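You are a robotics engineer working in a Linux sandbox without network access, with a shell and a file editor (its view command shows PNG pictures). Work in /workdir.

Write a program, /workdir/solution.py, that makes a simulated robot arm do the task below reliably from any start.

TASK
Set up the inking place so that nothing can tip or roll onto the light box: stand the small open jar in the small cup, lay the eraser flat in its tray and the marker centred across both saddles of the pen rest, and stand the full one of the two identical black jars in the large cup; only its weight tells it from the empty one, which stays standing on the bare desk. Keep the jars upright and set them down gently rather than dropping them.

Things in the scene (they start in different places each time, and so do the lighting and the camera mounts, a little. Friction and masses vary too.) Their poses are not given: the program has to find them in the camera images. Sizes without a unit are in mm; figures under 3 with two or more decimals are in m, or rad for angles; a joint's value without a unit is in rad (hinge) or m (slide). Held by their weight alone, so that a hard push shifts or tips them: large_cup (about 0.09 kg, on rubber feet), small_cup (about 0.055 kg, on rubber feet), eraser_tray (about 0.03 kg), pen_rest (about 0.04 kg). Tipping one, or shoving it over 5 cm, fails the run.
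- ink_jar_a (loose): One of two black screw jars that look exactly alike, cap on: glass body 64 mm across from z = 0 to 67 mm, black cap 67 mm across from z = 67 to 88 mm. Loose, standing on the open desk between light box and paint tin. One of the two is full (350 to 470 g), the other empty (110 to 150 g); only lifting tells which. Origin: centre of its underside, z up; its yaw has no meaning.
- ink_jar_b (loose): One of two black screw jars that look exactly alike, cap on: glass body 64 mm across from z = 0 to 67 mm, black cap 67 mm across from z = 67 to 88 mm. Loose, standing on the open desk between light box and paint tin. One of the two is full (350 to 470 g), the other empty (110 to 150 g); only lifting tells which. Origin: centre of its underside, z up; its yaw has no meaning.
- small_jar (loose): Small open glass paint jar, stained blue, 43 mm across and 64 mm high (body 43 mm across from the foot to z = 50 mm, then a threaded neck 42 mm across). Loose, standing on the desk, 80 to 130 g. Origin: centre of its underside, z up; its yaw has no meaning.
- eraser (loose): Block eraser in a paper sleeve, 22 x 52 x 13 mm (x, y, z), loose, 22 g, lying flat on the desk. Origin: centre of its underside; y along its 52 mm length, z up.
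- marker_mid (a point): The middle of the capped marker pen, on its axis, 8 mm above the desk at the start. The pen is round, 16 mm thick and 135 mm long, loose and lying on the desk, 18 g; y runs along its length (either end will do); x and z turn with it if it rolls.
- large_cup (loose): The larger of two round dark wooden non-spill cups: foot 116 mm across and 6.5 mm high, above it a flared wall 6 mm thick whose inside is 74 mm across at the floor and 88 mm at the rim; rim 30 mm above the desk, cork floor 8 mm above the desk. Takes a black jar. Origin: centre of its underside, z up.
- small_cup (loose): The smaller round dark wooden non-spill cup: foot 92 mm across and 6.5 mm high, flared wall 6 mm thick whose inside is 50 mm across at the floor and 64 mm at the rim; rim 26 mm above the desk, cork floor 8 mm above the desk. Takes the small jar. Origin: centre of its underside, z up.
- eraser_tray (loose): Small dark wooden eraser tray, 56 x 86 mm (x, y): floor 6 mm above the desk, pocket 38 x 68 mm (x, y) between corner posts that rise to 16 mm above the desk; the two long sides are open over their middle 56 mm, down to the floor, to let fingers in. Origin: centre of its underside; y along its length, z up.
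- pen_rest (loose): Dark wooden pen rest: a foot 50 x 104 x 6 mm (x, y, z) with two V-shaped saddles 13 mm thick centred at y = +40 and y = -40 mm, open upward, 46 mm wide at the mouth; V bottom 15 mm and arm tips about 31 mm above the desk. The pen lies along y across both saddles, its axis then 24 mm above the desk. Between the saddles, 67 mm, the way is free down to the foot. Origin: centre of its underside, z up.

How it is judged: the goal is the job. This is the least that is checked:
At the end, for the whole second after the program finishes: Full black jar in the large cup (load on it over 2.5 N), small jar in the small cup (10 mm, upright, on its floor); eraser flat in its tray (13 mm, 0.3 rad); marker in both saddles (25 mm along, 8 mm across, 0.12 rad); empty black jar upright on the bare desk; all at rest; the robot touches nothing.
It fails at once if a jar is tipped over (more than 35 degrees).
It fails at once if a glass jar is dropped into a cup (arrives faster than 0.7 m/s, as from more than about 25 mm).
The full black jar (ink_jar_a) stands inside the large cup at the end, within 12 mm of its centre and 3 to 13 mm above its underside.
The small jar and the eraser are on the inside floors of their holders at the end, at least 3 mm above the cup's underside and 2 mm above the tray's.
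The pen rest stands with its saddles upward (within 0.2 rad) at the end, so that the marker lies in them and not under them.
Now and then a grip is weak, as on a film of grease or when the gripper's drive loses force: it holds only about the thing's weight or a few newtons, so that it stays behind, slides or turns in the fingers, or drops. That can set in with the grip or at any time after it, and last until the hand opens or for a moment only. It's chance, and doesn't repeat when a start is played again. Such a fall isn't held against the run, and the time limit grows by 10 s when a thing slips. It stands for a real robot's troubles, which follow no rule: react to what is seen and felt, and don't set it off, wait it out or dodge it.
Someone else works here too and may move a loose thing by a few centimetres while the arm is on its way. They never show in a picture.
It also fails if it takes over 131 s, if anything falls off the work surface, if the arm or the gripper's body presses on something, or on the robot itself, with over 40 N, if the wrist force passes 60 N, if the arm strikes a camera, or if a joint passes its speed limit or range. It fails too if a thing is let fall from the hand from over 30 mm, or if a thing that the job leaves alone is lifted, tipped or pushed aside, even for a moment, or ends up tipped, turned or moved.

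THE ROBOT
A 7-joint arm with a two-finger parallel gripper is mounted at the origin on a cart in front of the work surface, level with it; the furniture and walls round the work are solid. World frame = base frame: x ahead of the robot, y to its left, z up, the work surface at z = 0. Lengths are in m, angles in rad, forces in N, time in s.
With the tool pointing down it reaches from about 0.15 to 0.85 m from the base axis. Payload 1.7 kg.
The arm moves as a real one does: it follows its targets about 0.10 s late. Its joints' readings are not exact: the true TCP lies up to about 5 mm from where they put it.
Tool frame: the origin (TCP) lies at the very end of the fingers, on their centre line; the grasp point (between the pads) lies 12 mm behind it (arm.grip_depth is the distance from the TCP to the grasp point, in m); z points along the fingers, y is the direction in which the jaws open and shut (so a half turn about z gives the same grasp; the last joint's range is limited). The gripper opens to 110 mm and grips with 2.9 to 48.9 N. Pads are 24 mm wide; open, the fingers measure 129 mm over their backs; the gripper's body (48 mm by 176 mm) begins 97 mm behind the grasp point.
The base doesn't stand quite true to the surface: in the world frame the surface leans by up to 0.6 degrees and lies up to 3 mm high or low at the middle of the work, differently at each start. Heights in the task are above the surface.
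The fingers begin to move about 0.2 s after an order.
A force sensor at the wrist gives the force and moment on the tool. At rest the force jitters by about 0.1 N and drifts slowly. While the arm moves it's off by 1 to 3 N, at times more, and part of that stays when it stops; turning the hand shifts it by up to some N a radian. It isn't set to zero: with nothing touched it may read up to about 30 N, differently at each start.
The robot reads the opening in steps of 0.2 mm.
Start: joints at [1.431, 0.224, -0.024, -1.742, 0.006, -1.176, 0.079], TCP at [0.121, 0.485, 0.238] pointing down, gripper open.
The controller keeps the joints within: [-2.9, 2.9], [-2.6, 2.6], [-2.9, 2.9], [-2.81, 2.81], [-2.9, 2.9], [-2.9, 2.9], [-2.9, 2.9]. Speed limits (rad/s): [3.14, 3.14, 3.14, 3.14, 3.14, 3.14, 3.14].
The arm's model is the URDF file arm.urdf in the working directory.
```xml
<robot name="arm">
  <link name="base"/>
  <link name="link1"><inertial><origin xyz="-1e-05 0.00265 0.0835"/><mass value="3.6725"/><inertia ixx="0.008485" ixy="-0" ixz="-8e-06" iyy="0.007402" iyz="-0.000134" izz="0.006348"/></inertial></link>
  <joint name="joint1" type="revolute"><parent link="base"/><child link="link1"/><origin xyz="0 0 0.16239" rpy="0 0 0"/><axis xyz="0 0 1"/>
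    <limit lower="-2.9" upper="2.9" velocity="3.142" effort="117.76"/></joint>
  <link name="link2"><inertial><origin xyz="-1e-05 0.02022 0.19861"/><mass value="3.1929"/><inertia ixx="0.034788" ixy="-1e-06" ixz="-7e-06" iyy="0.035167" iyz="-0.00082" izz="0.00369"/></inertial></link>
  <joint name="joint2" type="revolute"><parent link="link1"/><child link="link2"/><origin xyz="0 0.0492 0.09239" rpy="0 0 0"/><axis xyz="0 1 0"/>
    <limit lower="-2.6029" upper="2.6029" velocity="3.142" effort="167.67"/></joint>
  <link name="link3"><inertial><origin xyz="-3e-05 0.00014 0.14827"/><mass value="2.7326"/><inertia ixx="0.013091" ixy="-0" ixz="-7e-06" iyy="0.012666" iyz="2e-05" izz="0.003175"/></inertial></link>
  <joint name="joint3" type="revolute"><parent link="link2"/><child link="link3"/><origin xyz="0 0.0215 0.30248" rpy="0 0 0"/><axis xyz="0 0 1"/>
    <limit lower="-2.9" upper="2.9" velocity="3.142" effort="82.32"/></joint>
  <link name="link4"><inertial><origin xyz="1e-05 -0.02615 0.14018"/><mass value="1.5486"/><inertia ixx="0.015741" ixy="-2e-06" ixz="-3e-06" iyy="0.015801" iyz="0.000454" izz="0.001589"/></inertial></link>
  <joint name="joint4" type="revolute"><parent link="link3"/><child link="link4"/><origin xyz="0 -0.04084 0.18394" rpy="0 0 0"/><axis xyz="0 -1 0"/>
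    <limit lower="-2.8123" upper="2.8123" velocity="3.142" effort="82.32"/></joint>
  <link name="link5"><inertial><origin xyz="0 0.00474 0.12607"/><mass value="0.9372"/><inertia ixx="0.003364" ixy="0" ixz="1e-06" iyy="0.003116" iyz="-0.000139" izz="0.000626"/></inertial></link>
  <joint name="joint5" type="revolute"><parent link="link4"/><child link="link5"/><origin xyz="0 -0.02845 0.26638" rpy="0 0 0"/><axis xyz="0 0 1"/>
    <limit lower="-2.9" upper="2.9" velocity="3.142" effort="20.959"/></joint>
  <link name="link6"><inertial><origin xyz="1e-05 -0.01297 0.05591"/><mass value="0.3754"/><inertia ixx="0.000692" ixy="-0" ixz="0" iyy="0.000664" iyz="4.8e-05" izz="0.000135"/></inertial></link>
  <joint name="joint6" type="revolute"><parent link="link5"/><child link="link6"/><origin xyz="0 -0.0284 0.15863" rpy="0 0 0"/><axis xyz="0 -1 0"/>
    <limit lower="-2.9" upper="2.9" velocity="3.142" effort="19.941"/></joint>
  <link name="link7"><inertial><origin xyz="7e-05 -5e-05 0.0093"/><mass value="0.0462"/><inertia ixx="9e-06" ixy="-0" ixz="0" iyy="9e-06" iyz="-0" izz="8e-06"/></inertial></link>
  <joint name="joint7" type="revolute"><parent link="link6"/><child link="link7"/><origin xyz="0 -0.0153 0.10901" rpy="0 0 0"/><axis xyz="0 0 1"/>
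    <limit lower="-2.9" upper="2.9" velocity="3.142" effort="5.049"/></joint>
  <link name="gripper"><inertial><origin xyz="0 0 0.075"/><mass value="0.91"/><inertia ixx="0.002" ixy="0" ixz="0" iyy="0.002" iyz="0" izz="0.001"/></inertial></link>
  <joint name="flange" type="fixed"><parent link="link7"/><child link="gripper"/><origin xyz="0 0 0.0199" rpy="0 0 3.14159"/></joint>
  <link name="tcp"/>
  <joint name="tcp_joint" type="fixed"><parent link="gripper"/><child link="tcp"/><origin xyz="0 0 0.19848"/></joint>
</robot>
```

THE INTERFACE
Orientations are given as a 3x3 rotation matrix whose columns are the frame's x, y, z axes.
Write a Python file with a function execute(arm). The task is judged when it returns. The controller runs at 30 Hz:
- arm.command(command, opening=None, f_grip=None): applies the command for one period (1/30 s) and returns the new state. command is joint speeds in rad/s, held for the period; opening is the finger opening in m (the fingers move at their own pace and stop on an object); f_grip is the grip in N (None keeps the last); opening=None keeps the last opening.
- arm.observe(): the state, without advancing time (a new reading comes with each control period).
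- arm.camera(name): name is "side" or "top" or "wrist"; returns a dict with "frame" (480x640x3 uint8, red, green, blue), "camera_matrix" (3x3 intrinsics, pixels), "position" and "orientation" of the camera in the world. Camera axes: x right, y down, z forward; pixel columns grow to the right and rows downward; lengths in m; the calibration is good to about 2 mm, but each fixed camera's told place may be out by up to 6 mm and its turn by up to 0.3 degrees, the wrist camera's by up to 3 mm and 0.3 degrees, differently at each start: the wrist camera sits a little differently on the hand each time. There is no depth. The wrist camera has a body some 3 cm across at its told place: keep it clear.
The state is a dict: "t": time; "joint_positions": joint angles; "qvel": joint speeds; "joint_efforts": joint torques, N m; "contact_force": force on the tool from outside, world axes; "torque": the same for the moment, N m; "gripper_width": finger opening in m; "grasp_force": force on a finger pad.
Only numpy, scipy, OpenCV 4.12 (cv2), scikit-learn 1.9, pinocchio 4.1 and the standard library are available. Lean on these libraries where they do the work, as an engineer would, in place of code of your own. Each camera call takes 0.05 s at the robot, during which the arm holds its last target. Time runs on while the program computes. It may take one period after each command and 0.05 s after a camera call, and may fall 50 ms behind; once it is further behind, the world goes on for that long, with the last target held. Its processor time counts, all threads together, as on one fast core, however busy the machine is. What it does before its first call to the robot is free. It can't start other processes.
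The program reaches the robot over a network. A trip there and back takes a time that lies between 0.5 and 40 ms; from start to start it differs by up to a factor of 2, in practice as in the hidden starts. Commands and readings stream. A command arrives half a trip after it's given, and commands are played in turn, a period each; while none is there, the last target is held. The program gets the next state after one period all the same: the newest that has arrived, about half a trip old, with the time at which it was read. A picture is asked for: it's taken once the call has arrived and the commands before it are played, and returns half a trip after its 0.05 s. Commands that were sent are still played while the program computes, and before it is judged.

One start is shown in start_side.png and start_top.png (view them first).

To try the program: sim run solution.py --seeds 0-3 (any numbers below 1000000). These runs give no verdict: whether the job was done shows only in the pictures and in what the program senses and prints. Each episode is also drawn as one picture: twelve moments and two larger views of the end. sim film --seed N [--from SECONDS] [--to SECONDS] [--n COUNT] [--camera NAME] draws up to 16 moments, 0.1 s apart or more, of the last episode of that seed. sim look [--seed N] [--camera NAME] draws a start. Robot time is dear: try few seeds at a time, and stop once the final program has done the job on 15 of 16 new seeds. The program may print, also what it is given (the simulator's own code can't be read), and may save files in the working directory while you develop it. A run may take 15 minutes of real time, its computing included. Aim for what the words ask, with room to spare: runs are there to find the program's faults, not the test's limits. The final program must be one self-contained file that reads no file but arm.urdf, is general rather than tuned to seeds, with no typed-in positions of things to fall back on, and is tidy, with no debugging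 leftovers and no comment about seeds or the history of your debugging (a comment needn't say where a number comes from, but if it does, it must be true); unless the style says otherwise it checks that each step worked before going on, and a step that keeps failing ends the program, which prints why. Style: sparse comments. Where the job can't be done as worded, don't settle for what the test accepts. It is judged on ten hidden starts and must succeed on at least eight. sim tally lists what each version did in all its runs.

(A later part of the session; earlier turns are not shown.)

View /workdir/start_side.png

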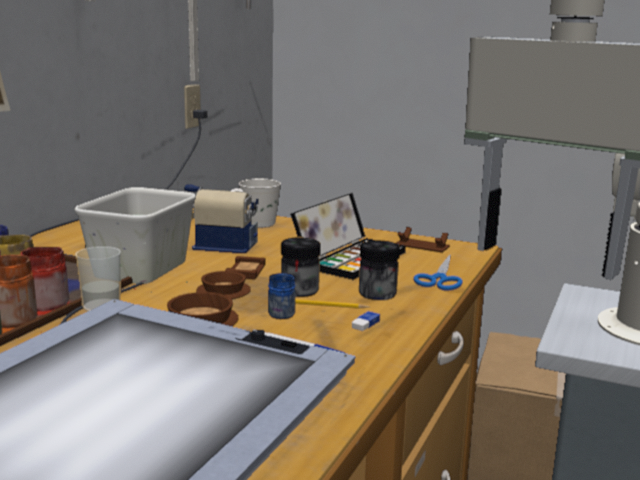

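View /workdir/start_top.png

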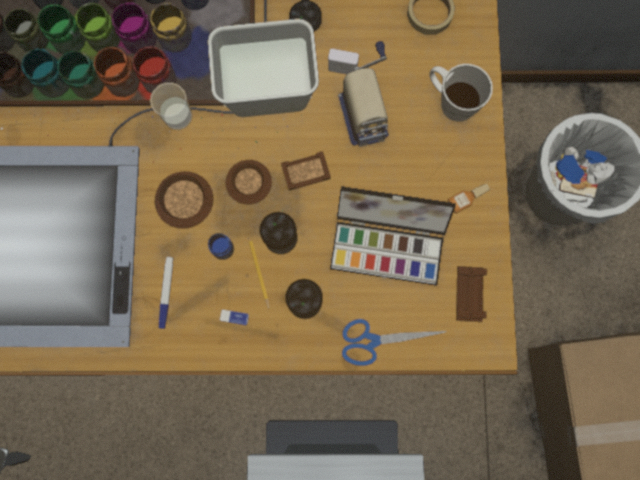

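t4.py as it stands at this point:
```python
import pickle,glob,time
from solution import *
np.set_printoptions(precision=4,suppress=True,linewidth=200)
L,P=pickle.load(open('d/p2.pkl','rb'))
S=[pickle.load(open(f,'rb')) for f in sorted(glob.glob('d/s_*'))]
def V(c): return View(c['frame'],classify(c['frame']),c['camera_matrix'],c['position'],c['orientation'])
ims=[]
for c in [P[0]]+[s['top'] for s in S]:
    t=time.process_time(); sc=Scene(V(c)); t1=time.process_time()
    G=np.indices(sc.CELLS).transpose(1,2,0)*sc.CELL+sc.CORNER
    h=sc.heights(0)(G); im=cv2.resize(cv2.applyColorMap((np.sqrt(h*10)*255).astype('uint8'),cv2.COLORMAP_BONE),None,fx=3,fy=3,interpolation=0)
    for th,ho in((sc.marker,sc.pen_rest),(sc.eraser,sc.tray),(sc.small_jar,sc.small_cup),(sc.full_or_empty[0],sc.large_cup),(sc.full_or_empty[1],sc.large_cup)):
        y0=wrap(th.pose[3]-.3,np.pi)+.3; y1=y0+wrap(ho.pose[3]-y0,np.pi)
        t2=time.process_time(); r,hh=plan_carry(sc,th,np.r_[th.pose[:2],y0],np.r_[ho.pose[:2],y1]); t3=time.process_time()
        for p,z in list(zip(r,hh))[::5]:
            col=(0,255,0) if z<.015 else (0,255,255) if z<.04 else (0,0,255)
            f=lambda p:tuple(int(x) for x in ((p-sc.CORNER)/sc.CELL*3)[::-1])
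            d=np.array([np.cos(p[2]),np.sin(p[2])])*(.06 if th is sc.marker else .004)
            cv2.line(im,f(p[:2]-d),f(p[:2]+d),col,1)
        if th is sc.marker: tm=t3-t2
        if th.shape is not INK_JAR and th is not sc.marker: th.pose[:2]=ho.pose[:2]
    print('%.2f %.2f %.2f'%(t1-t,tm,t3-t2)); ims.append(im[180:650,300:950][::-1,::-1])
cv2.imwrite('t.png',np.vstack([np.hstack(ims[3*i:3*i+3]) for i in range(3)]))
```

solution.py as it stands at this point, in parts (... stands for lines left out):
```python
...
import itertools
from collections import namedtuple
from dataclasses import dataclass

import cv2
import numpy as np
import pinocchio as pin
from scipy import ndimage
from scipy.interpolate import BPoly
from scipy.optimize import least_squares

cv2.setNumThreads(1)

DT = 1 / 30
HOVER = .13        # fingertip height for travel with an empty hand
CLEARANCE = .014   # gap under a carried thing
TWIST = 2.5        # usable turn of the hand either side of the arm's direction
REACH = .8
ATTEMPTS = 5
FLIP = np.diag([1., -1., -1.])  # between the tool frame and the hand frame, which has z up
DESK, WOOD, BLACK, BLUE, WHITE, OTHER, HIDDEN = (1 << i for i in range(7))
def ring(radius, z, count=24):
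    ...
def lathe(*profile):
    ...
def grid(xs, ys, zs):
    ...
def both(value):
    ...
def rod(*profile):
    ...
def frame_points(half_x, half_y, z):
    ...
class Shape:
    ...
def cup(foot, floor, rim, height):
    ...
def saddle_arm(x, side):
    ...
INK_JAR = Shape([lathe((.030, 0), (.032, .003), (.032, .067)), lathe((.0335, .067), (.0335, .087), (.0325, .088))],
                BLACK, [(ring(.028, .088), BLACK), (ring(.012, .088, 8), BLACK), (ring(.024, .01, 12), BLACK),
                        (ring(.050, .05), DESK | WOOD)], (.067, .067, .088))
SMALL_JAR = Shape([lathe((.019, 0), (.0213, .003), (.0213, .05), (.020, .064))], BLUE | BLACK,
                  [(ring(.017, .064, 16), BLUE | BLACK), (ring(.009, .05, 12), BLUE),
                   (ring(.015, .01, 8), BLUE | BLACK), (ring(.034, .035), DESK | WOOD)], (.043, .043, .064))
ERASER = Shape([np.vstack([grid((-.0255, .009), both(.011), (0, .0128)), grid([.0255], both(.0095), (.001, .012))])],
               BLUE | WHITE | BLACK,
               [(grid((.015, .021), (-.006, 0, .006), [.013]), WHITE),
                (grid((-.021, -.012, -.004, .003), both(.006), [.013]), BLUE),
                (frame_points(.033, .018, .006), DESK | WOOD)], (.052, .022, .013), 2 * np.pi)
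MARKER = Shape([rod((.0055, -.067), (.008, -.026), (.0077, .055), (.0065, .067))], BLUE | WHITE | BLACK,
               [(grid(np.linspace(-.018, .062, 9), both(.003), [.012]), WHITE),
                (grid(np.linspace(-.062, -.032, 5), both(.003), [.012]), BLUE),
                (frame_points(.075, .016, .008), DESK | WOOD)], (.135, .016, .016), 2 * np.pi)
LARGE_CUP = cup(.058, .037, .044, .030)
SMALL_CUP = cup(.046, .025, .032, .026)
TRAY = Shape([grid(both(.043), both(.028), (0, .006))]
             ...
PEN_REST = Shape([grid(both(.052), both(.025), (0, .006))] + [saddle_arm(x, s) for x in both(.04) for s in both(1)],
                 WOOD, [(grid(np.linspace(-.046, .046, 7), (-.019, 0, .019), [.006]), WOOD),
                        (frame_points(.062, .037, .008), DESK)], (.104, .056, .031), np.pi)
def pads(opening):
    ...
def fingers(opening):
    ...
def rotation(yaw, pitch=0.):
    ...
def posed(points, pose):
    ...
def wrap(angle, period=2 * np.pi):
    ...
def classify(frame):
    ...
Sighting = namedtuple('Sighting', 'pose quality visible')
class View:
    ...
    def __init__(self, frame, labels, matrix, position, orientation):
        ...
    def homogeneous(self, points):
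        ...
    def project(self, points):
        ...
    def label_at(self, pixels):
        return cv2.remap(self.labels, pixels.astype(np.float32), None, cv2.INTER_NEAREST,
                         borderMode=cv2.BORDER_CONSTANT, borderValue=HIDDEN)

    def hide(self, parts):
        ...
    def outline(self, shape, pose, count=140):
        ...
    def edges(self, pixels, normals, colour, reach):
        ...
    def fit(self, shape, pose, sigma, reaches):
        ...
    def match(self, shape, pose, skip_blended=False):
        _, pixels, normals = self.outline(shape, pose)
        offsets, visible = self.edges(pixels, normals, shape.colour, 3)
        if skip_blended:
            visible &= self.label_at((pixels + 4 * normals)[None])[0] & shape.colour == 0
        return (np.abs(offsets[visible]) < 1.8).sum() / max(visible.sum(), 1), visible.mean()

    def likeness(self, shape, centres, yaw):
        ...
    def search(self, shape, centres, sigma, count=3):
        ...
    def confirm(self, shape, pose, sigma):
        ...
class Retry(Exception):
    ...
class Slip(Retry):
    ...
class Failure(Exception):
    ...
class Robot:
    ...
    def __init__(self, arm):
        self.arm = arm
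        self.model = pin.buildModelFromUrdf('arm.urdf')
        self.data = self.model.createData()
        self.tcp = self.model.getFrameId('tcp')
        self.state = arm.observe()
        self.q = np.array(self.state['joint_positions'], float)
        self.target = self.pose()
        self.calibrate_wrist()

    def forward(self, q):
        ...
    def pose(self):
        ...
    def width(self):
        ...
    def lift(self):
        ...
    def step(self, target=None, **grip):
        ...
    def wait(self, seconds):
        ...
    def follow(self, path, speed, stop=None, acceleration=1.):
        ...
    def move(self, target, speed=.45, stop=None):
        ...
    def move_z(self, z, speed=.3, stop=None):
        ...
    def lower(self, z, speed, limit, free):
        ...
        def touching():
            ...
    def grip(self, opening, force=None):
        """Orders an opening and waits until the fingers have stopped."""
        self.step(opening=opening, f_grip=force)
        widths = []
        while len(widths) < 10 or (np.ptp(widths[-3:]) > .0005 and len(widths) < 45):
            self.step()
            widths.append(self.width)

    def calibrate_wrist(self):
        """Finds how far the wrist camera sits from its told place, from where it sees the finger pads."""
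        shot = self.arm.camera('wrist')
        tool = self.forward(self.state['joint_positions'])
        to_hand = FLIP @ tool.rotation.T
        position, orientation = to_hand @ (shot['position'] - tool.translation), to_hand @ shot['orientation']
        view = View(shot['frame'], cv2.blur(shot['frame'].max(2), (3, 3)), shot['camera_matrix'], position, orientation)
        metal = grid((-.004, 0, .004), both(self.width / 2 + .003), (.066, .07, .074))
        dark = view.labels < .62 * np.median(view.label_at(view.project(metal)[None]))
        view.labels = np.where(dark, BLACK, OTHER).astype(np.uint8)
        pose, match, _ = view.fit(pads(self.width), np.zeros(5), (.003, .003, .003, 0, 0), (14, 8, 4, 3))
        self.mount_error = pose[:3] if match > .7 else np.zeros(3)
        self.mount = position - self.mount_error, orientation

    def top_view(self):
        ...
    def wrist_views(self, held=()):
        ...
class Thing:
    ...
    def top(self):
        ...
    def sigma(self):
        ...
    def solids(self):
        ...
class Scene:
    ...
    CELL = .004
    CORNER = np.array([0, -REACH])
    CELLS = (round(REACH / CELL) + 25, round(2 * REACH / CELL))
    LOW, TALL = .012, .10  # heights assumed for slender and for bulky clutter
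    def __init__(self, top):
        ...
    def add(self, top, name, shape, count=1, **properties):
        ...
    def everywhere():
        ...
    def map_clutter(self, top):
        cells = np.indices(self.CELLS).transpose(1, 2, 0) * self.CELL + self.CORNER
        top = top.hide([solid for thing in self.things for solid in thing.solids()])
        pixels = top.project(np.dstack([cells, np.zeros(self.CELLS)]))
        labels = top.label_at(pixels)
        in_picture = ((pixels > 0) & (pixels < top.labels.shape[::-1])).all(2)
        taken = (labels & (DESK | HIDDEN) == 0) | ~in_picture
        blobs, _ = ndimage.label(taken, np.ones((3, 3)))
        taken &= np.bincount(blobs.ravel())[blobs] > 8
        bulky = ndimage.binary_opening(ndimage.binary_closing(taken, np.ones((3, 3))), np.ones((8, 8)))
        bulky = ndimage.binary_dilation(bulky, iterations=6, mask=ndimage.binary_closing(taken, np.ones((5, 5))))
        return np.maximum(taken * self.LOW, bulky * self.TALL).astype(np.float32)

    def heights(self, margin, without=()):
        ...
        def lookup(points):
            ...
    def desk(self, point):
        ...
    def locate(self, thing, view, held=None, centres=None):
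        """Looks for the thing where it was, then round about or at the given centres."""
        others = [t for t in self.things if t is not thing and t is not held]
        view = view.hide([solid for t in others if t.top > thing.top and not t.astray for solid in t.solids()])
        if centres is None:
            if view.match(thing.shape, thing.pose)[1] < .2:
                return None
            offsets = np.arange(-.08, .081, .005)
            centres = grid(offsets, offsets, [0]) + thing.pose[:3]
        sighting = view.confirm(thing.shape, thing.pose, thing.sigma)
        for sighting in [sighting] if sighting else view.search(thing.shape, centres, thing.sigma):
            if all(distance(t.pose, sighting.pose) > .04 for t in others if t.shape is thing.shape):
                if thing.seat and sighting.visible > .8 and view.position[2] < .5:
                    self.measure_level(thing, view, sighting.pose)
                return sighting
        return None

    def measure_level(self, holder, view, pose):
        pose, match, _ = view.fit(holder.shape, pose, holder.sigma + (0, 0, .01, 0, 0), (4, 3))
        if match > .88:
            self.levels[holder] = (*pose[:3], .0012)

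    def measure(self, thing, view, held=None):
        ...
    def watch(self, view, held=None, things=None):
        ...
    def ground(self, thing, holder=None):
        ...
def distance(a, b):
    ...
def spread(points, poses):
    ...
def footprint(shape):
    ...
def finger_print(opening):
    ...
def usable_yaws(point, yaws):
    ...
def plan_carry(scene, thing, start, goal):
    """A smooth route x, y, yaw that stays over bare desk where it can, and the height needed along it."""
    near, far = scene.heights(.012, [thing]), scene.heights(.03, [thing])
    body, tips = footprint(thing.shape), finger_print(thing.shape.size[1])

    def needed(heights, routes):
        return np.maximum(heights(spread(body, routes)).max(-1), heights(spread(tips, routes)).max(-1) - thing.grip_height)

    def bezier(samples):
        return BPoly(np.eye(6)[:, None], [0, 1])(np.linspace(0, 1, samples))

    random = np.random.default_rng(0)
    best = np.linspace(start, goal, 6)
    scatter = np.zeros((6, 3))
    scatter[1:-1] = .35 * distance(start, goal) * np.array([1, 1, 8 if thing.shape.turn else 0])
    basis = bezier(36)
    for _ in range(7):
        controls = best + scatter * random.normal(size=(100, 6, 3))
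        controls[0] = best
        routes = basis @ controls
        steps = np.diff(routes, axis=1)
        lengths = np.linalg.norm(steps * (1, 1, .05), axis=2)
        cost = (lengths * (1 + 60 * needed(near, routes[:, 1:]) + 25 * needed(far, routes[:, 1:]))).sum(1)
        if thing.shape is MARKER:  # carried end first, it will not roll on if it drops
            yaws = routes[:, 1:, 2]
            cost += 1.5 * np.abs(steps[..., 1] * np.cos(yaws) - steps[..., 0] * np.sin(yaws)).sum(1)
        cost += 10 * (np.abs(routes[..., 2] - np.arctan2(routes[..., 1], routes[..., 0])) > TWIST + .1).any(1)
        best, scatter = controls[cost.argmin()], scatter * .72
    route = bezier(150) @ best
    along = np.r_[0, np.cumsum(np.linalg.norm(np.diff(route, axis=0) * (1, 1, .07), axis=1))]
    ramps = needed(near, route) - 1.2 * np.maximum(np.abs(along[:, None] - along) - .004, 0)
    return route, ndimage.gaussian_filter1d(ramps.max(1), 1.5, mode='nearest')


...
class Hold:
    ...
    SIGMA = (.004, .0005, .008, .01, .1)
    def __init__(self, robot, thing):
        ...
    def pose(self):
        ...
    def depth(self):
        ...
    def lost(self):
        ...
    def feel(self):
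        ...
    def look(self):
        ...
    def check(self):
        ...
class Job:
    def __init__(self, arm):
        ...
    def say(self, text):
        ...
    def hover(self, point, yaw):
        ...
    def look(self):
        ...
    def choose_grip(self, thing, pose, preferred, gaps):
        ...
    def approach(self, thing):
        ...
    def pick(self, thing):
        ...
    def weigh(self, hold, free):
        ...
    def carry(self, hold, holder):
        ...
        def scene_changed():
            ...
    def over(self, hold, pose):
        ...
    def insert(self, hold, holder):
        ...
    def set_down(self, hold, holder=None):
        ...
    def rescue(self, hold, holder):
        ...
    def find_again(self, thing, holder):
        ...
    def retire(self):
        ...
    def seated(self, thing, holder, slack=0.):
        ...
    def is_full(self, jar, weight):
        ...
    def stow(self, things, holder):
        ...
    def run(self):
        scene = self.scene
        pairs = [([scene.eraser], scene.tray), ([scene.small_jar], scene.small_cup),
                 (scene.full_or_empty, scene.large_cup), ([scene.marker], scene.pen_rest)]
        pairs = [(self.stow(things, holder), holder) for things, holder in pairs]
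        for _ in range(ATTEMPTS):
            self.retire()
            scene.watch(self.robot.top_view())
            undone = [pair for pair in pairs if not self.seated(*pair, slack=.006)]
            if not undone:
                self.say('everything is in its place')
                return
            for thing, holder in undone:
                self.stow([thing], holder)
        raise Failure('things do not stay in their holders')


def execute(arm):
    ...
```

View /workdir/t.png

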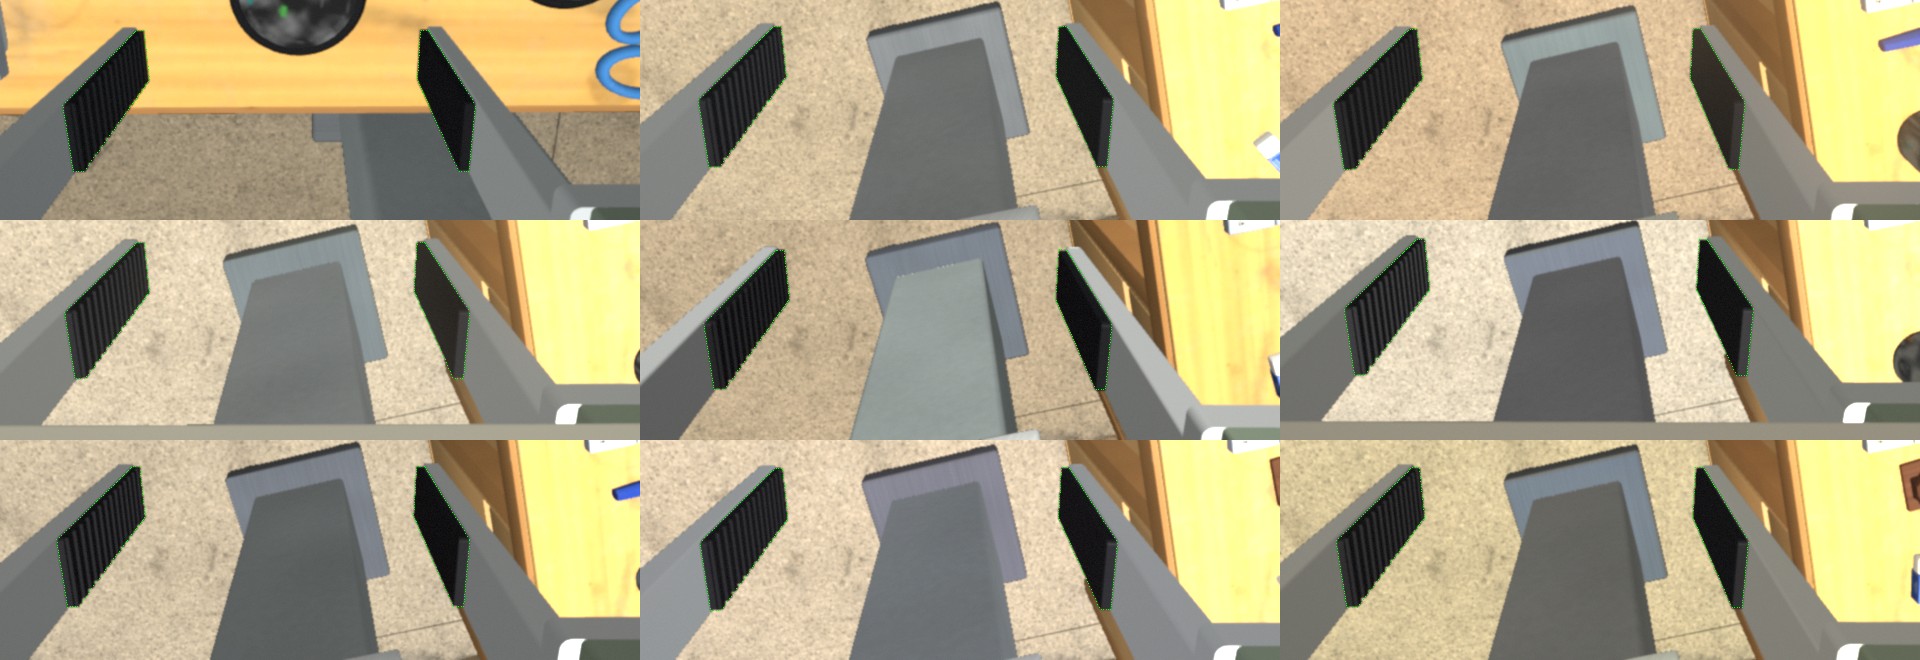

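```bash
cd /workdir; python - <<'E'
s=open('solution.py').read()
s=s.replace('''        return cv2.remap(self.labels, pixels.astype(np.float32), None, cv2.INTER_NEAREST,
                         borderMode=cv2.BORDER_CONSTANT, borderValue=HIDDEN)
''','''        return ndimage.map_coordinates(self.labels, (pixels[..., 1], pixels[..., 0]), order=0, cval=HIDDEN)
''')
s=s.replace("self.label_at((pixels + 4 * normals)[None])[0]","self.label_at(pixels + 4 * normals)").replace("view.project(metal)[None]","view.project(metal)")
open('solution.py','w').write(s)
E
python t4.py
```

View /workdir/t.png

```text
1.43 0.09 0.08
1.31 0.08 0.06
1.60 0.10 0.06
1.84 0.08 0.07
1.58 0.08 0.07
1.82 0.08 0.05
1.49 0.06 0.06
1.34 0.07 0.07
1.52 0.08 0.08
```

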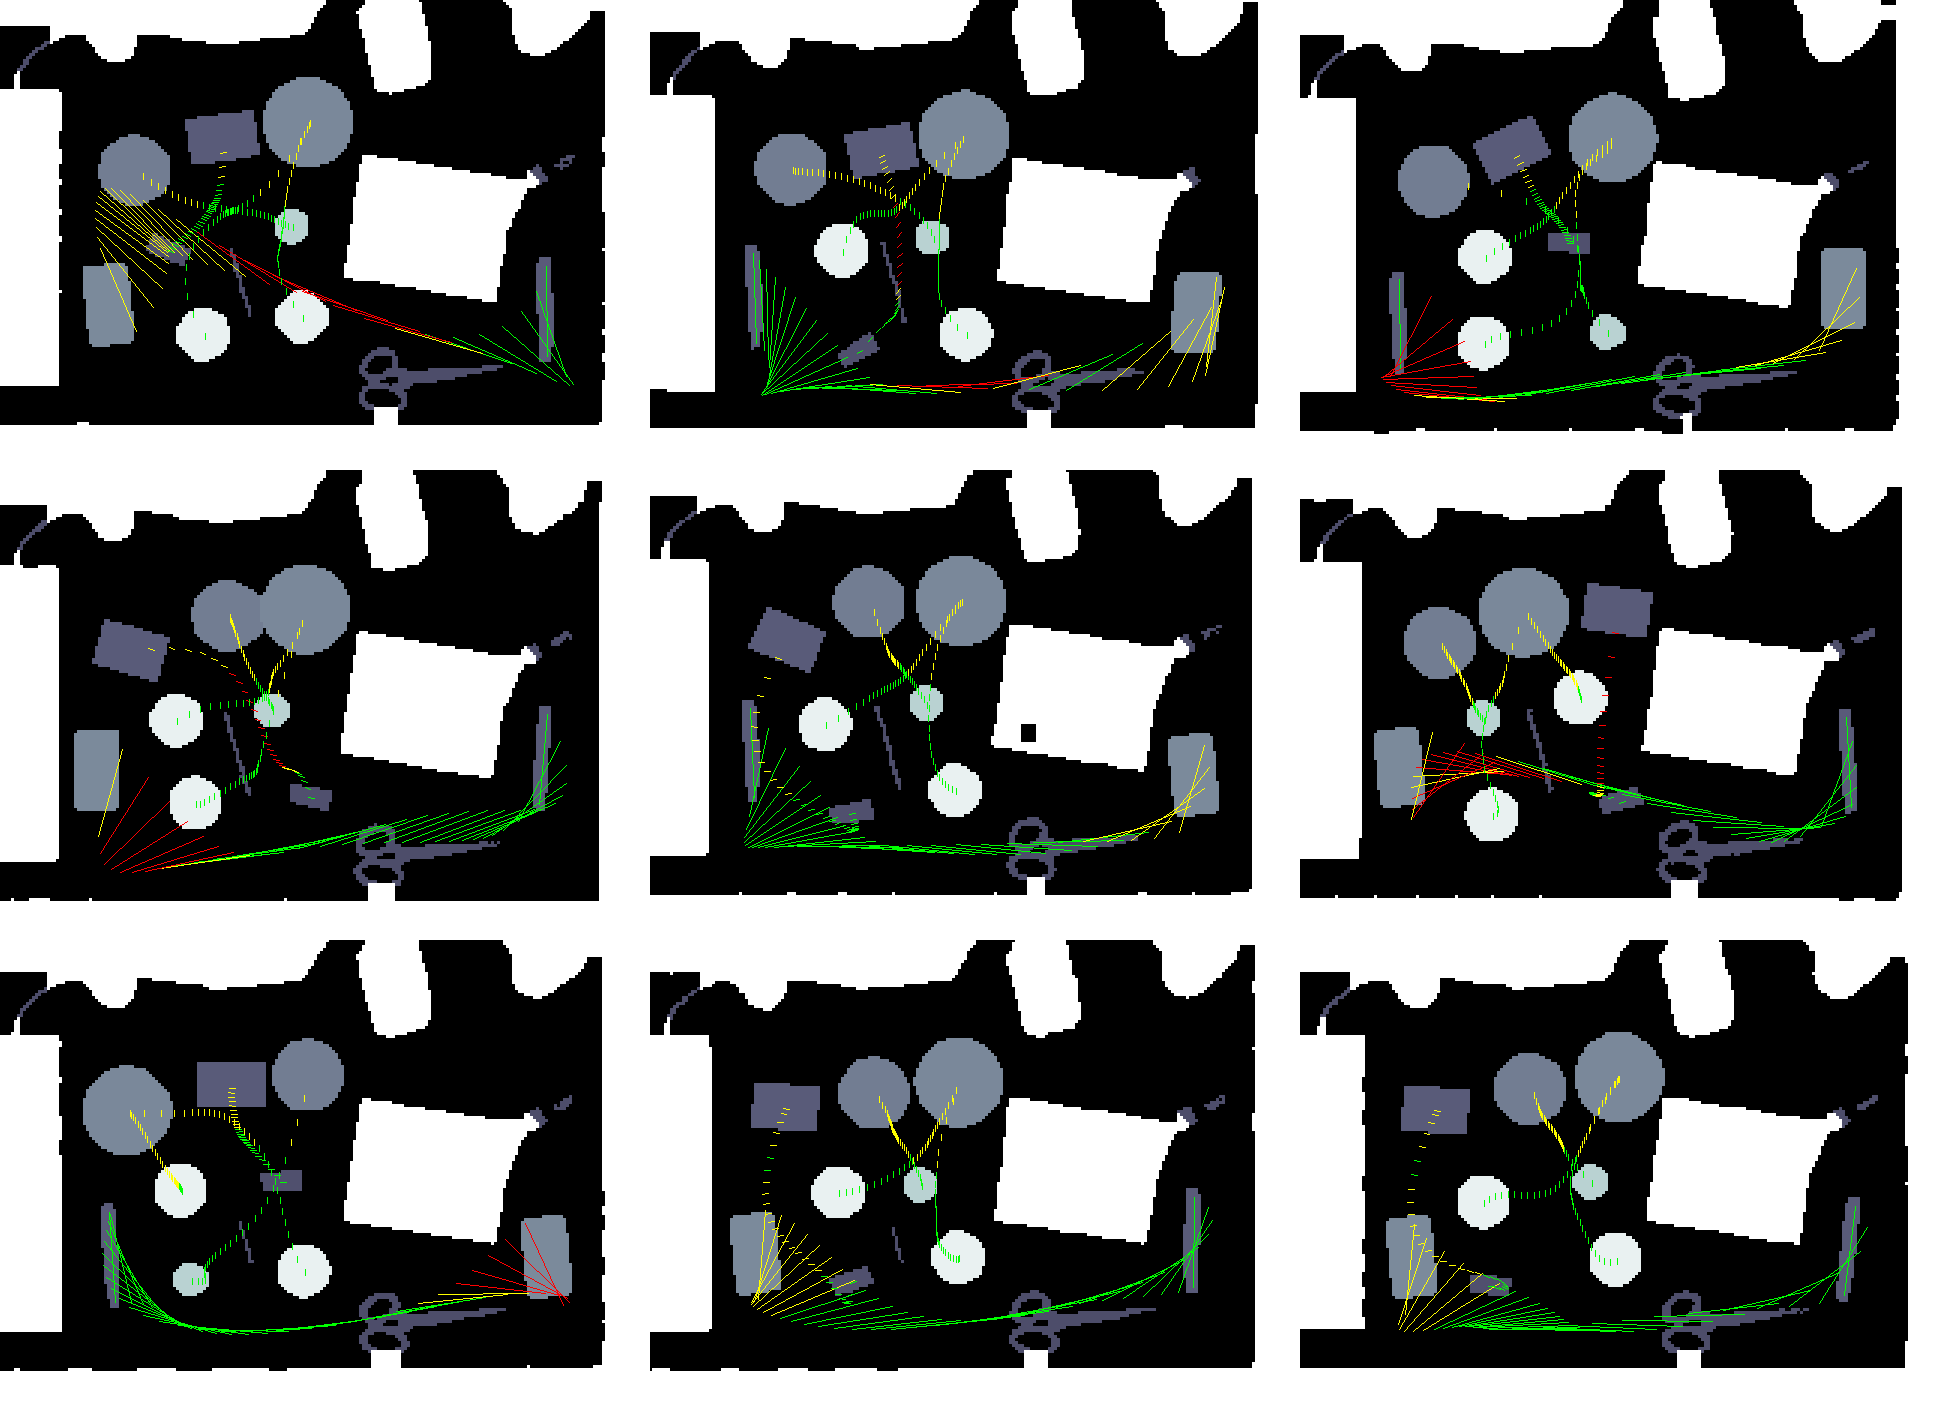

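```bash
cd /workdir; python - <<'E'
s=open('solution.py').read()
i=s.index("    def bezier(samples)"); j=s.index("    along = np.r_[0, np.cumsum(np.linalg.norm(np.diff(route")
s=s[:i]+'''    pitch = np.array([.01, .01, np.pi / 10])
    margin = np.array([.1, .1, 1.9 if thing.shape.turn else .7])
    below = np.ceil((start - np.minimum(start, goal) + margin) / pitch).astype(int)
    above = np.ceil((np.maximum(start, goal) - start + margin) / pitch).astype(int)
    size = below + above + 1
    cells = np.indices(size).reshape(3, -1).T
    nodes = start + (cells - below) * pitch
    close, wide = needed(near, nodes), needed(far, nodes)
    toll = 1 + 80 * close + 20 * wide + 3 * (close > 0) + .7 * (wide > 0)
    toll += 100 * (np.abs(nodes[:, 2] - np.arctan2(nodes[:, 1], nodes[:, 0])) > TWIST)
    links = []
    for move in list(itertools.product((-1, 0, 1), repeat=3))[:13]:
        a = np.flatnonzero(((cells + move >= 0) & (cells + move < size)).all(1))
        b = a + np.dot(move, (size[1] * size[2], size[2], 1))
        dx, dy, turn = move * pitch
        cost = np.linalg.norm((dx, dy, .04 * turn)) * (toll[a] + toll[b]) / 2
        if thing.shape is MARKER:  # carried end first, it will not roll on if it drops
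            cost += 1.5 * np.abs(dy * np.cos(nodes[a, 2]) - dx * np.sin(nodes[a, 2]))
        links.append((cost, a, b))
    cost, a, b = map(np.concatenate, zip(*links))
    graph = sparse.csr_matrix((cost, (a, b)), shape=(len(nodes),) * 2)
    previous = csgraph.dijkstra(graph, False, np.ravel_multi_index(below, size), True)[1]
    chain = [np.ravel_multi_index(np.rint((goal - start) / pitch).astype(int) + below, size)]
    while previous[chain[-1]] >= 0:
        chain.append(previous[chain[-1]])
    route = ndimage.zoom(np.vstack([[start] * 3, nodes[chain[::-1]], [goal] * 4]), (4, 1), order=1, mode='nearest')
    route = ndimage.gaussian_filter1d(route, 6, axis=0, mode='nearest')
'''+s[j:]
s=s.replace("from scipy import ndimage\nfrom scipy.interpolate import BPoly\nfrom scipy.optimize import least_squares","from scipy import ndimage, sparse\nfrom scipy.optimize import least_squares\nfrom scipy.sparse import csgraph")
s=s.replace('''        taken = (labels & (DESK | HIDDEN) == 0) | ~in_picture
''','''        red, green, blue = cv2.remap(top.frame, pixels.astype(np.float32), None, cv2.INTER_LINEAR).transpose(2, 0, 1) + 1.
        yellowness = (green - blue) / red  # tells a pencil from the desk
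        yellow = (labels == DESK) & (yellowness > 1.2 * np.median(yellowness[labels == DESK]))
        taken = (labels & (DESK | HIDDEN) == 0) | yellow | ~in_picture
''')
s=s.replace("        return np.maximum(taken * self.LOW, bulky * self.TALL)","        bulky = ndimage.binary_closing(bulky, np.ones((9, 9))) | bulky\n        return np.maximum(taken * self.LOW, bulky * self.TALL)")
open('solution.py','w').write(s)
s=open('t4.py').read()
s=s.replace("for th,ho in((sc.marker,sc.pen_rest),(sc.eraser,sc.tray),(sc.small_jar,sc.small_cup),(sc.full_or_empty[0],sc.large_cup),(sc.full_or_empty[1],sc.large_cup))","for th,ho in((sc.eraser,sc.tray),(sc.small_jar,sc.small_cup),(sc.full_or_empty[0],sc.large_cup),(sc.marker,sc.pen_rest))").replace("if th.shape is not INK_JAR and th is not sc.marker: ","").replace("if th is sc.marker: tm","if th is sc.eraser: tm")
open('t4.py','w').write(s)
E
python t4.py
```

View /workdir/t.png

```text
1.36 0.05 0.14
1.39 0.06 0.19
1.60 0.07 0.24
1.94 0.11 0.18
1.49 0.08 0.18
1.77 0.06 0.15
1.83 0.05 0.16
1.79 0.08 0.17
1.63 0.08 0.15
```

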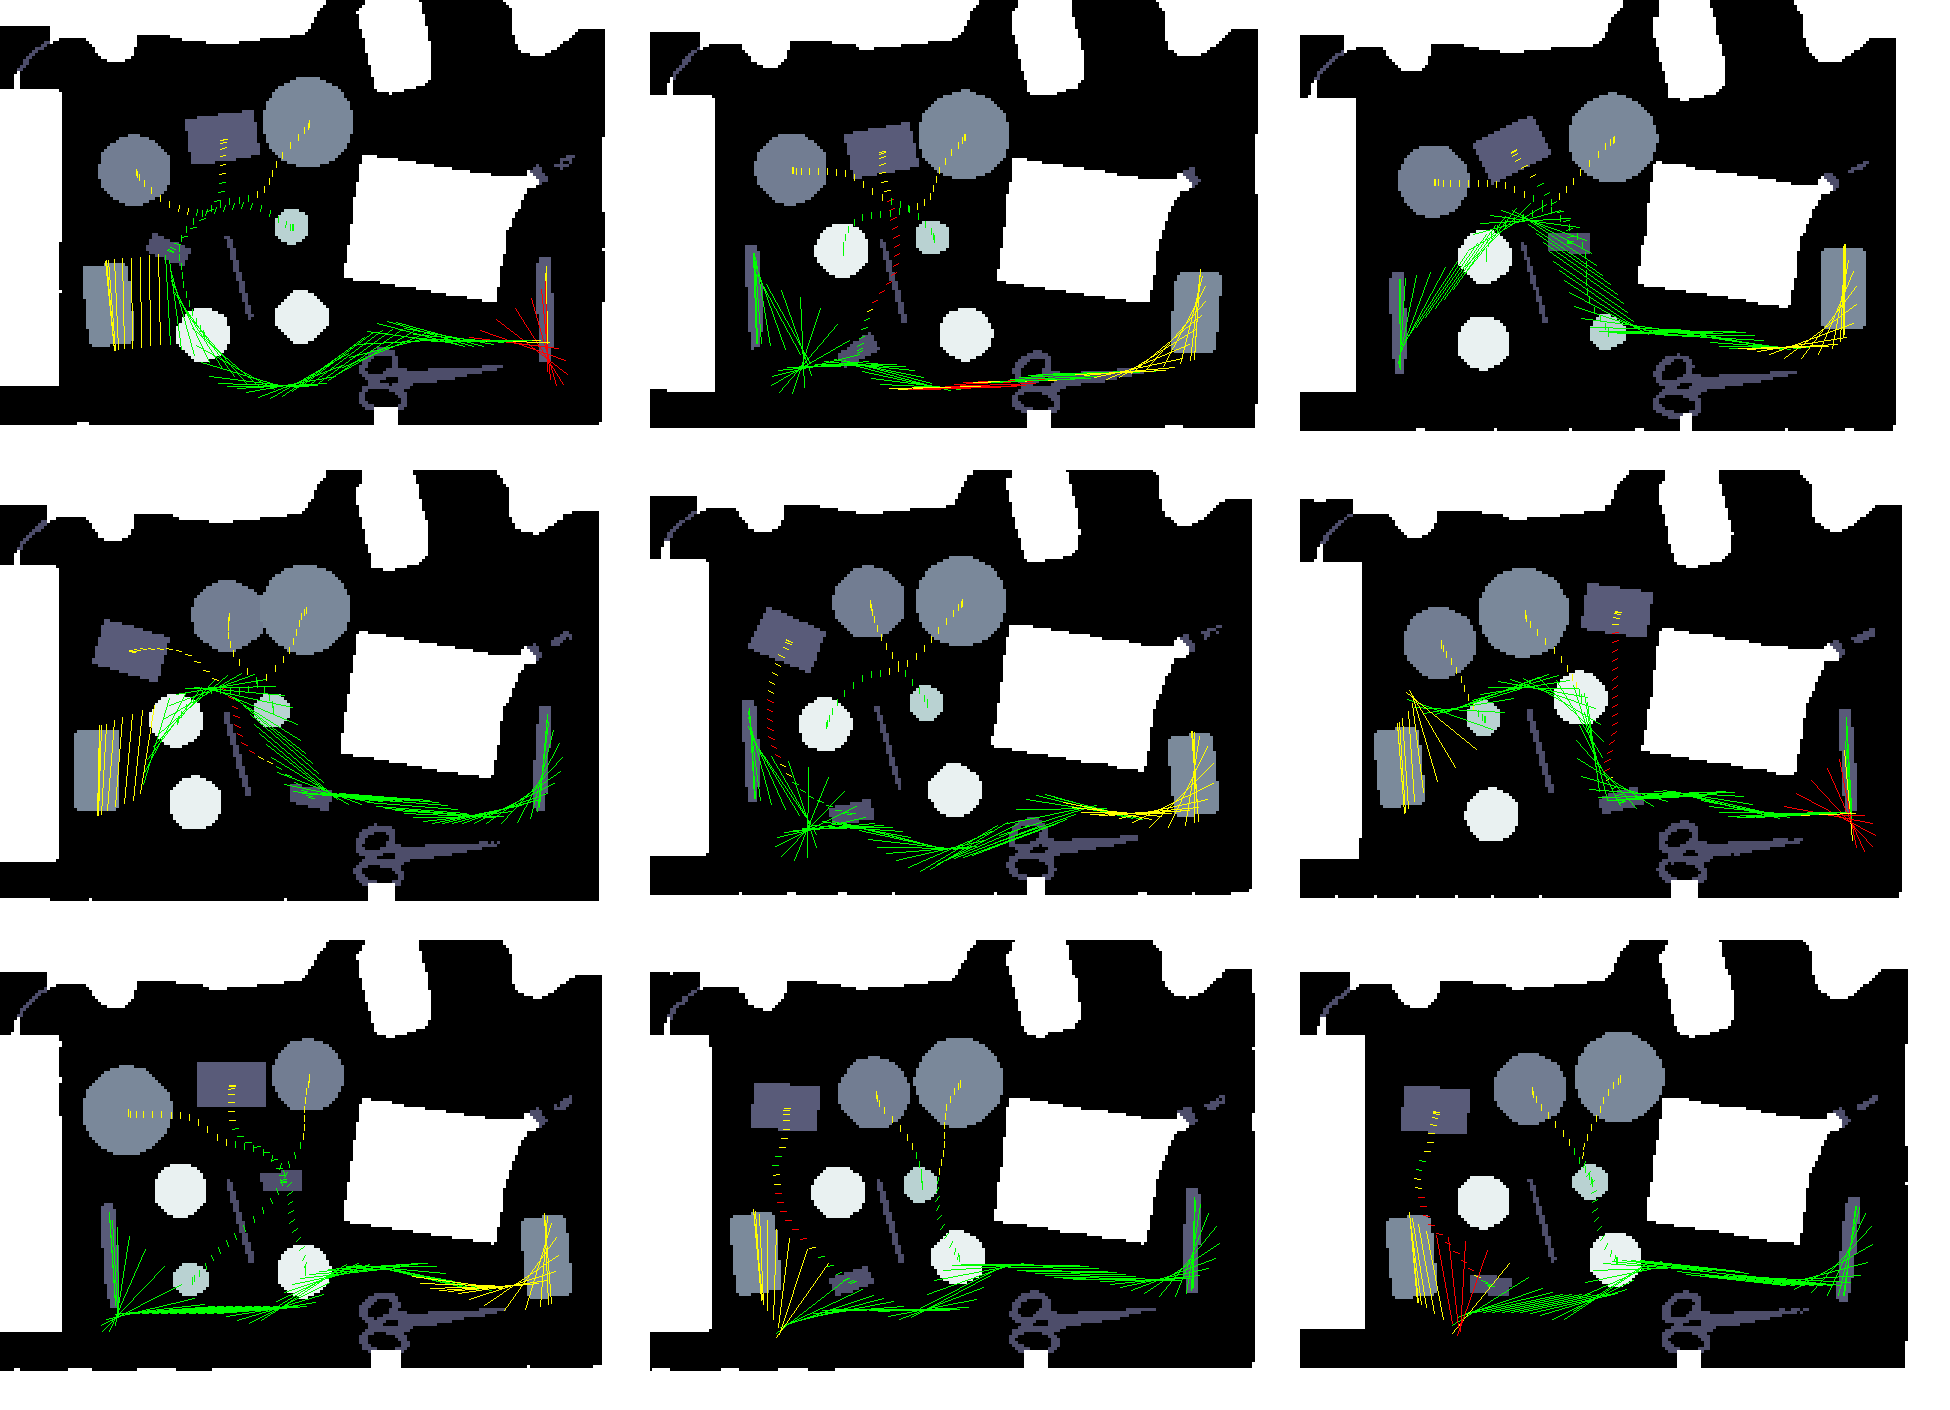

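```bash
cd /workdir; python - <<'E'
s=open('solution.py').read()
s=s.replace("near, far = scene.heights(.012, [thing]), scene.heights(.03, [thing])","tight, near, far = (scene.heights(margin, [thing]) for margin in (.012, .02, .036))")
s=s.replace("    toll = 1 + 80 * close + 20 * wide + 3 * (close > 0) + .7 * (wide > 0)","    toll = 1 + 80 * needed(tight, nodes) + 60 * close + 20 * wide + 2 * (close > 0) + .5 * (wide > 0)")
s=s.replace("ramps = needed(near, route)","ramps = needed(tight, route)").replace("gaussian_filter1d(route, 6,","gaussian_filter1d(route, 5,")
s=s.replace("        pairs = [(self.stow","        pairs.sort(key=lambda pair: min(distance(thing.pose, pair[1].pose) for thing in pair[0]))\n        pairs = [(self.stow")
open('solution.py','w').write(s)
E
cat > dbgtail.py <<'E'


# ---- debug wrapper
import pickle, time, traceback
_LOG=[]; _PICS=[]; _ST=[]; _A=[None]
def _t(): return _A[0].observe()['t'] if False else _ST[-1]['t'] if _ST else 0
def _l(*a): _LOG.append('%6.2f '%_t()+' '.join(np.array2string(x,precision=4,suppress_small=True) if isinstance(x,np.ndarray) else str(x) for x in a))
class _Arm:
    def __init__(s,a): s.a=a
    def observe(s): return s.a.observe()
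    def command(s,*a,**k):
        r=s.a.command(*a,**k); _ST.append(r); return r
    def camera(s,n):
        c=s.a.camera(n); _PICS.append(dict(c,name=n,t=_t(),w=_ST[-1]['gripper_width'] if _ST else .11)); return c
def _wrap(cls,name,fn):
    o=getattr(cls,name)
    def f(self,*a,**k):
        try: r=o(self,*a,**k)
        except Exception as e:
            _l(name,'EXC',e); raise
        fn(self,r,*a,**k); return r
    setattr(cls,name,f)
_wrap(Scene,'measure',lambda s,r,t,*a:_l('measure #%d'%(len(_PICS)-1),t.name,t.pose,'shift %.4f'%r))
_wrap(Scene,'locate',lambda s,r,t,v,*a,**k:_l('  loc #%d'%(len(_PICS)-1),t.name,*((r.pose,'q%.2f v%.2f'%r[1:]) if r else ('none',))))
_wrap(Scene,'measure_level',lambda s,r,h,*a:_l('  level',h.name,np.array(s.levels.get(h,0))))
_wrap(Scene,'watch',lambda s,r,*a,**k:r and _l('MOVED'))
_wrap(Robot,'lower',lambda s,r,z,v,lim,free:_l('lower to %.4f v%.3f'%(z,v),'contact',r,'dF %.1f'%(s.lift-free)))
_wrap(Robot,'grip',lambda s,r,*a:_l('grip',a,s.width,s.pose()))
_wrap(Robot,'calibrate_wrist',lambda s,r:_l('mount',s.mount_error))
_wrap(Hold,'__init__',lambda s,r,*a:_l('hold',s.thing.name,s.gripped,s.reference))
_wrap(Hold,'look',lambda s,r:_l('inhand #%d'%(len(_PICS)-1),s.seen-s.reference,r[1],'z%.3f'%s.robot.target[2]))
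_wrap(Job,'weigh',lambda s,r,*a:_l('weight %.2f'%r))
_wrap(Job,'seated',lambda s,r,t,h,**k:_l('seated',t.name,r,rotation(-h.pose[3])@(t.pose[:3]-h.pose[:3]),'%.3f'%wrap(t.pose[3]-h.pose[3],np.pi)))
_wrap(Job,'say',lambda s,r,t:_l('SAY',t))
_ex=execute
def execute(arm):
    try: _ex(_Arm(arm))
    except Exception: traceback.print_exc(); print(traceback.format_exc())
    n='d/run_%d'%(time.time()*10%1e7); print(n)
    open(n+'.txt','w').write('\n'.join(_LOG)+'\n'); pickle.dump((_PICS,_ST),open(n+'.pkl','wb'))
E
cat > go.sh <<'E'
cat solution.py dbgtail.py > dbg.py; sim run dbg.py --seeds $1
E
sh go.sh 0; grep -v ' loc ' $(ls -t d/run*.txt|head -1)
```

```text
seed 0: ran (18.32 s, 1.32 s of it while the program computed)
  peaks (forces smoothed over 0.04 s; joint_speed as a share of its limit): {'wrist_N': 9.63, 'joint_speed': 0.37}
  printed:
    stopped: the eraser is nowhere to be seen standing or lying as it should
    d/run_2275151
seed 0 drawn, picture: /workdir/pics/film_11_0.png
1 run
  0.00 mount [-0.0014 -0.0015  0.0007]
  3.10   level small cup [0.6321 0.2801 0.001  0.0012]
  3.10   level pen rest [0.4531 0.3169 0.0016 0.0012]
  3.10   level eraser tray [ 0.6779  0.1614 -0.0021  0.0012]
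  3.10 measure #2 eraser [ 0.5247  0.2318 -0.0071  1.1856  0.    ] shift 0.0102
  4.66 measure #3 eraser [0.527  0.2342 0.0009 1.18   0.    ] shift 0.0033
  5.46 lower to 0.0084 v0.040 contact None dF -0.4
  5.89 lower to -0.0056 v0.012 contact 0.005847048855762871 dF 11.8
  6.56 grip (0, 15) 0.020701 [0.5272 0.2344 0.0086 1.1803]
  6.56 hold eraser [-0.0002  0.0005 -0.0068  0.0053  0.    ] [-0.0004  0.0005 -0.0071  0.007   0.0129]
  7.65 inhand #5 [-0.0002  0.     -0.0004  0.0012  0.011 ] False z0.022
  7.65 weight 0.78
  8.24 inhand #7 [-0.0002  0.     -0.0004  0.0021  0.0095] False z0.022
  8.60 inhand #8 [-0.0001 -0.0001 -0.0003  0.0041  0.0055] False z0.021
  8.60   level small cup [0.6332 0.2798 0.0023 0.0012]
  8.96 inhand #9 [-0.0001 -0.0001 -0.0008  0.0036 -0.0059] False z0.021
  8.96   level small cup [0.6335 0.2797 0.0021 0.0012]
  9.32 inhand #10 [ 0.0003 -0.0002  0.     -0.0011 -0.0325] False z0.021
  9.32   level small cup [0.6326 0.2801 0.0028 0.0012]
  9.68 inhand #11 [ 0.0003 -0.0002 -0.0003 -0.0004 -0.0356] False z0.038
 10.04 inhand #12 [ 0.0007 -0.0001  0.0009  0.0013 -0.0485] False z0.037
 10.41 inhand #13 [-0.0001 -0.0001 -0.0008  0.002  -0.0085] False z0.037
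 10.67 inhand #14 [-0.0001 -0.0001 -0.0008  0.0027 -0.0031] False z0.037
 10.67 measure #14 eraser tray [0.6764 0.1633 0.0034 1.7187 0.    ] shift 0.0061
 11.16 inhand #15 [ 0.     -0.0001 -0.0005  0.002  -0.0136] False z0.037
 11.16 measure #15 eraser tray [0.6764 0.1634 0.0034 1.7186 0.    ] shift 0.0001
 12.12 lower to 0.0181 v0.040 contact None dF 0.1
 12.66 lower to 0.0091 v0.012 contact 0.014447140889396332 dF 8.2
 13.12 grip (0.034701,) 0.034556 [0.6772 0.1637 0.0142 1.7115]
 14.29   level eraser tray [0.6759 0.1633 0.0023 0.0012]
```

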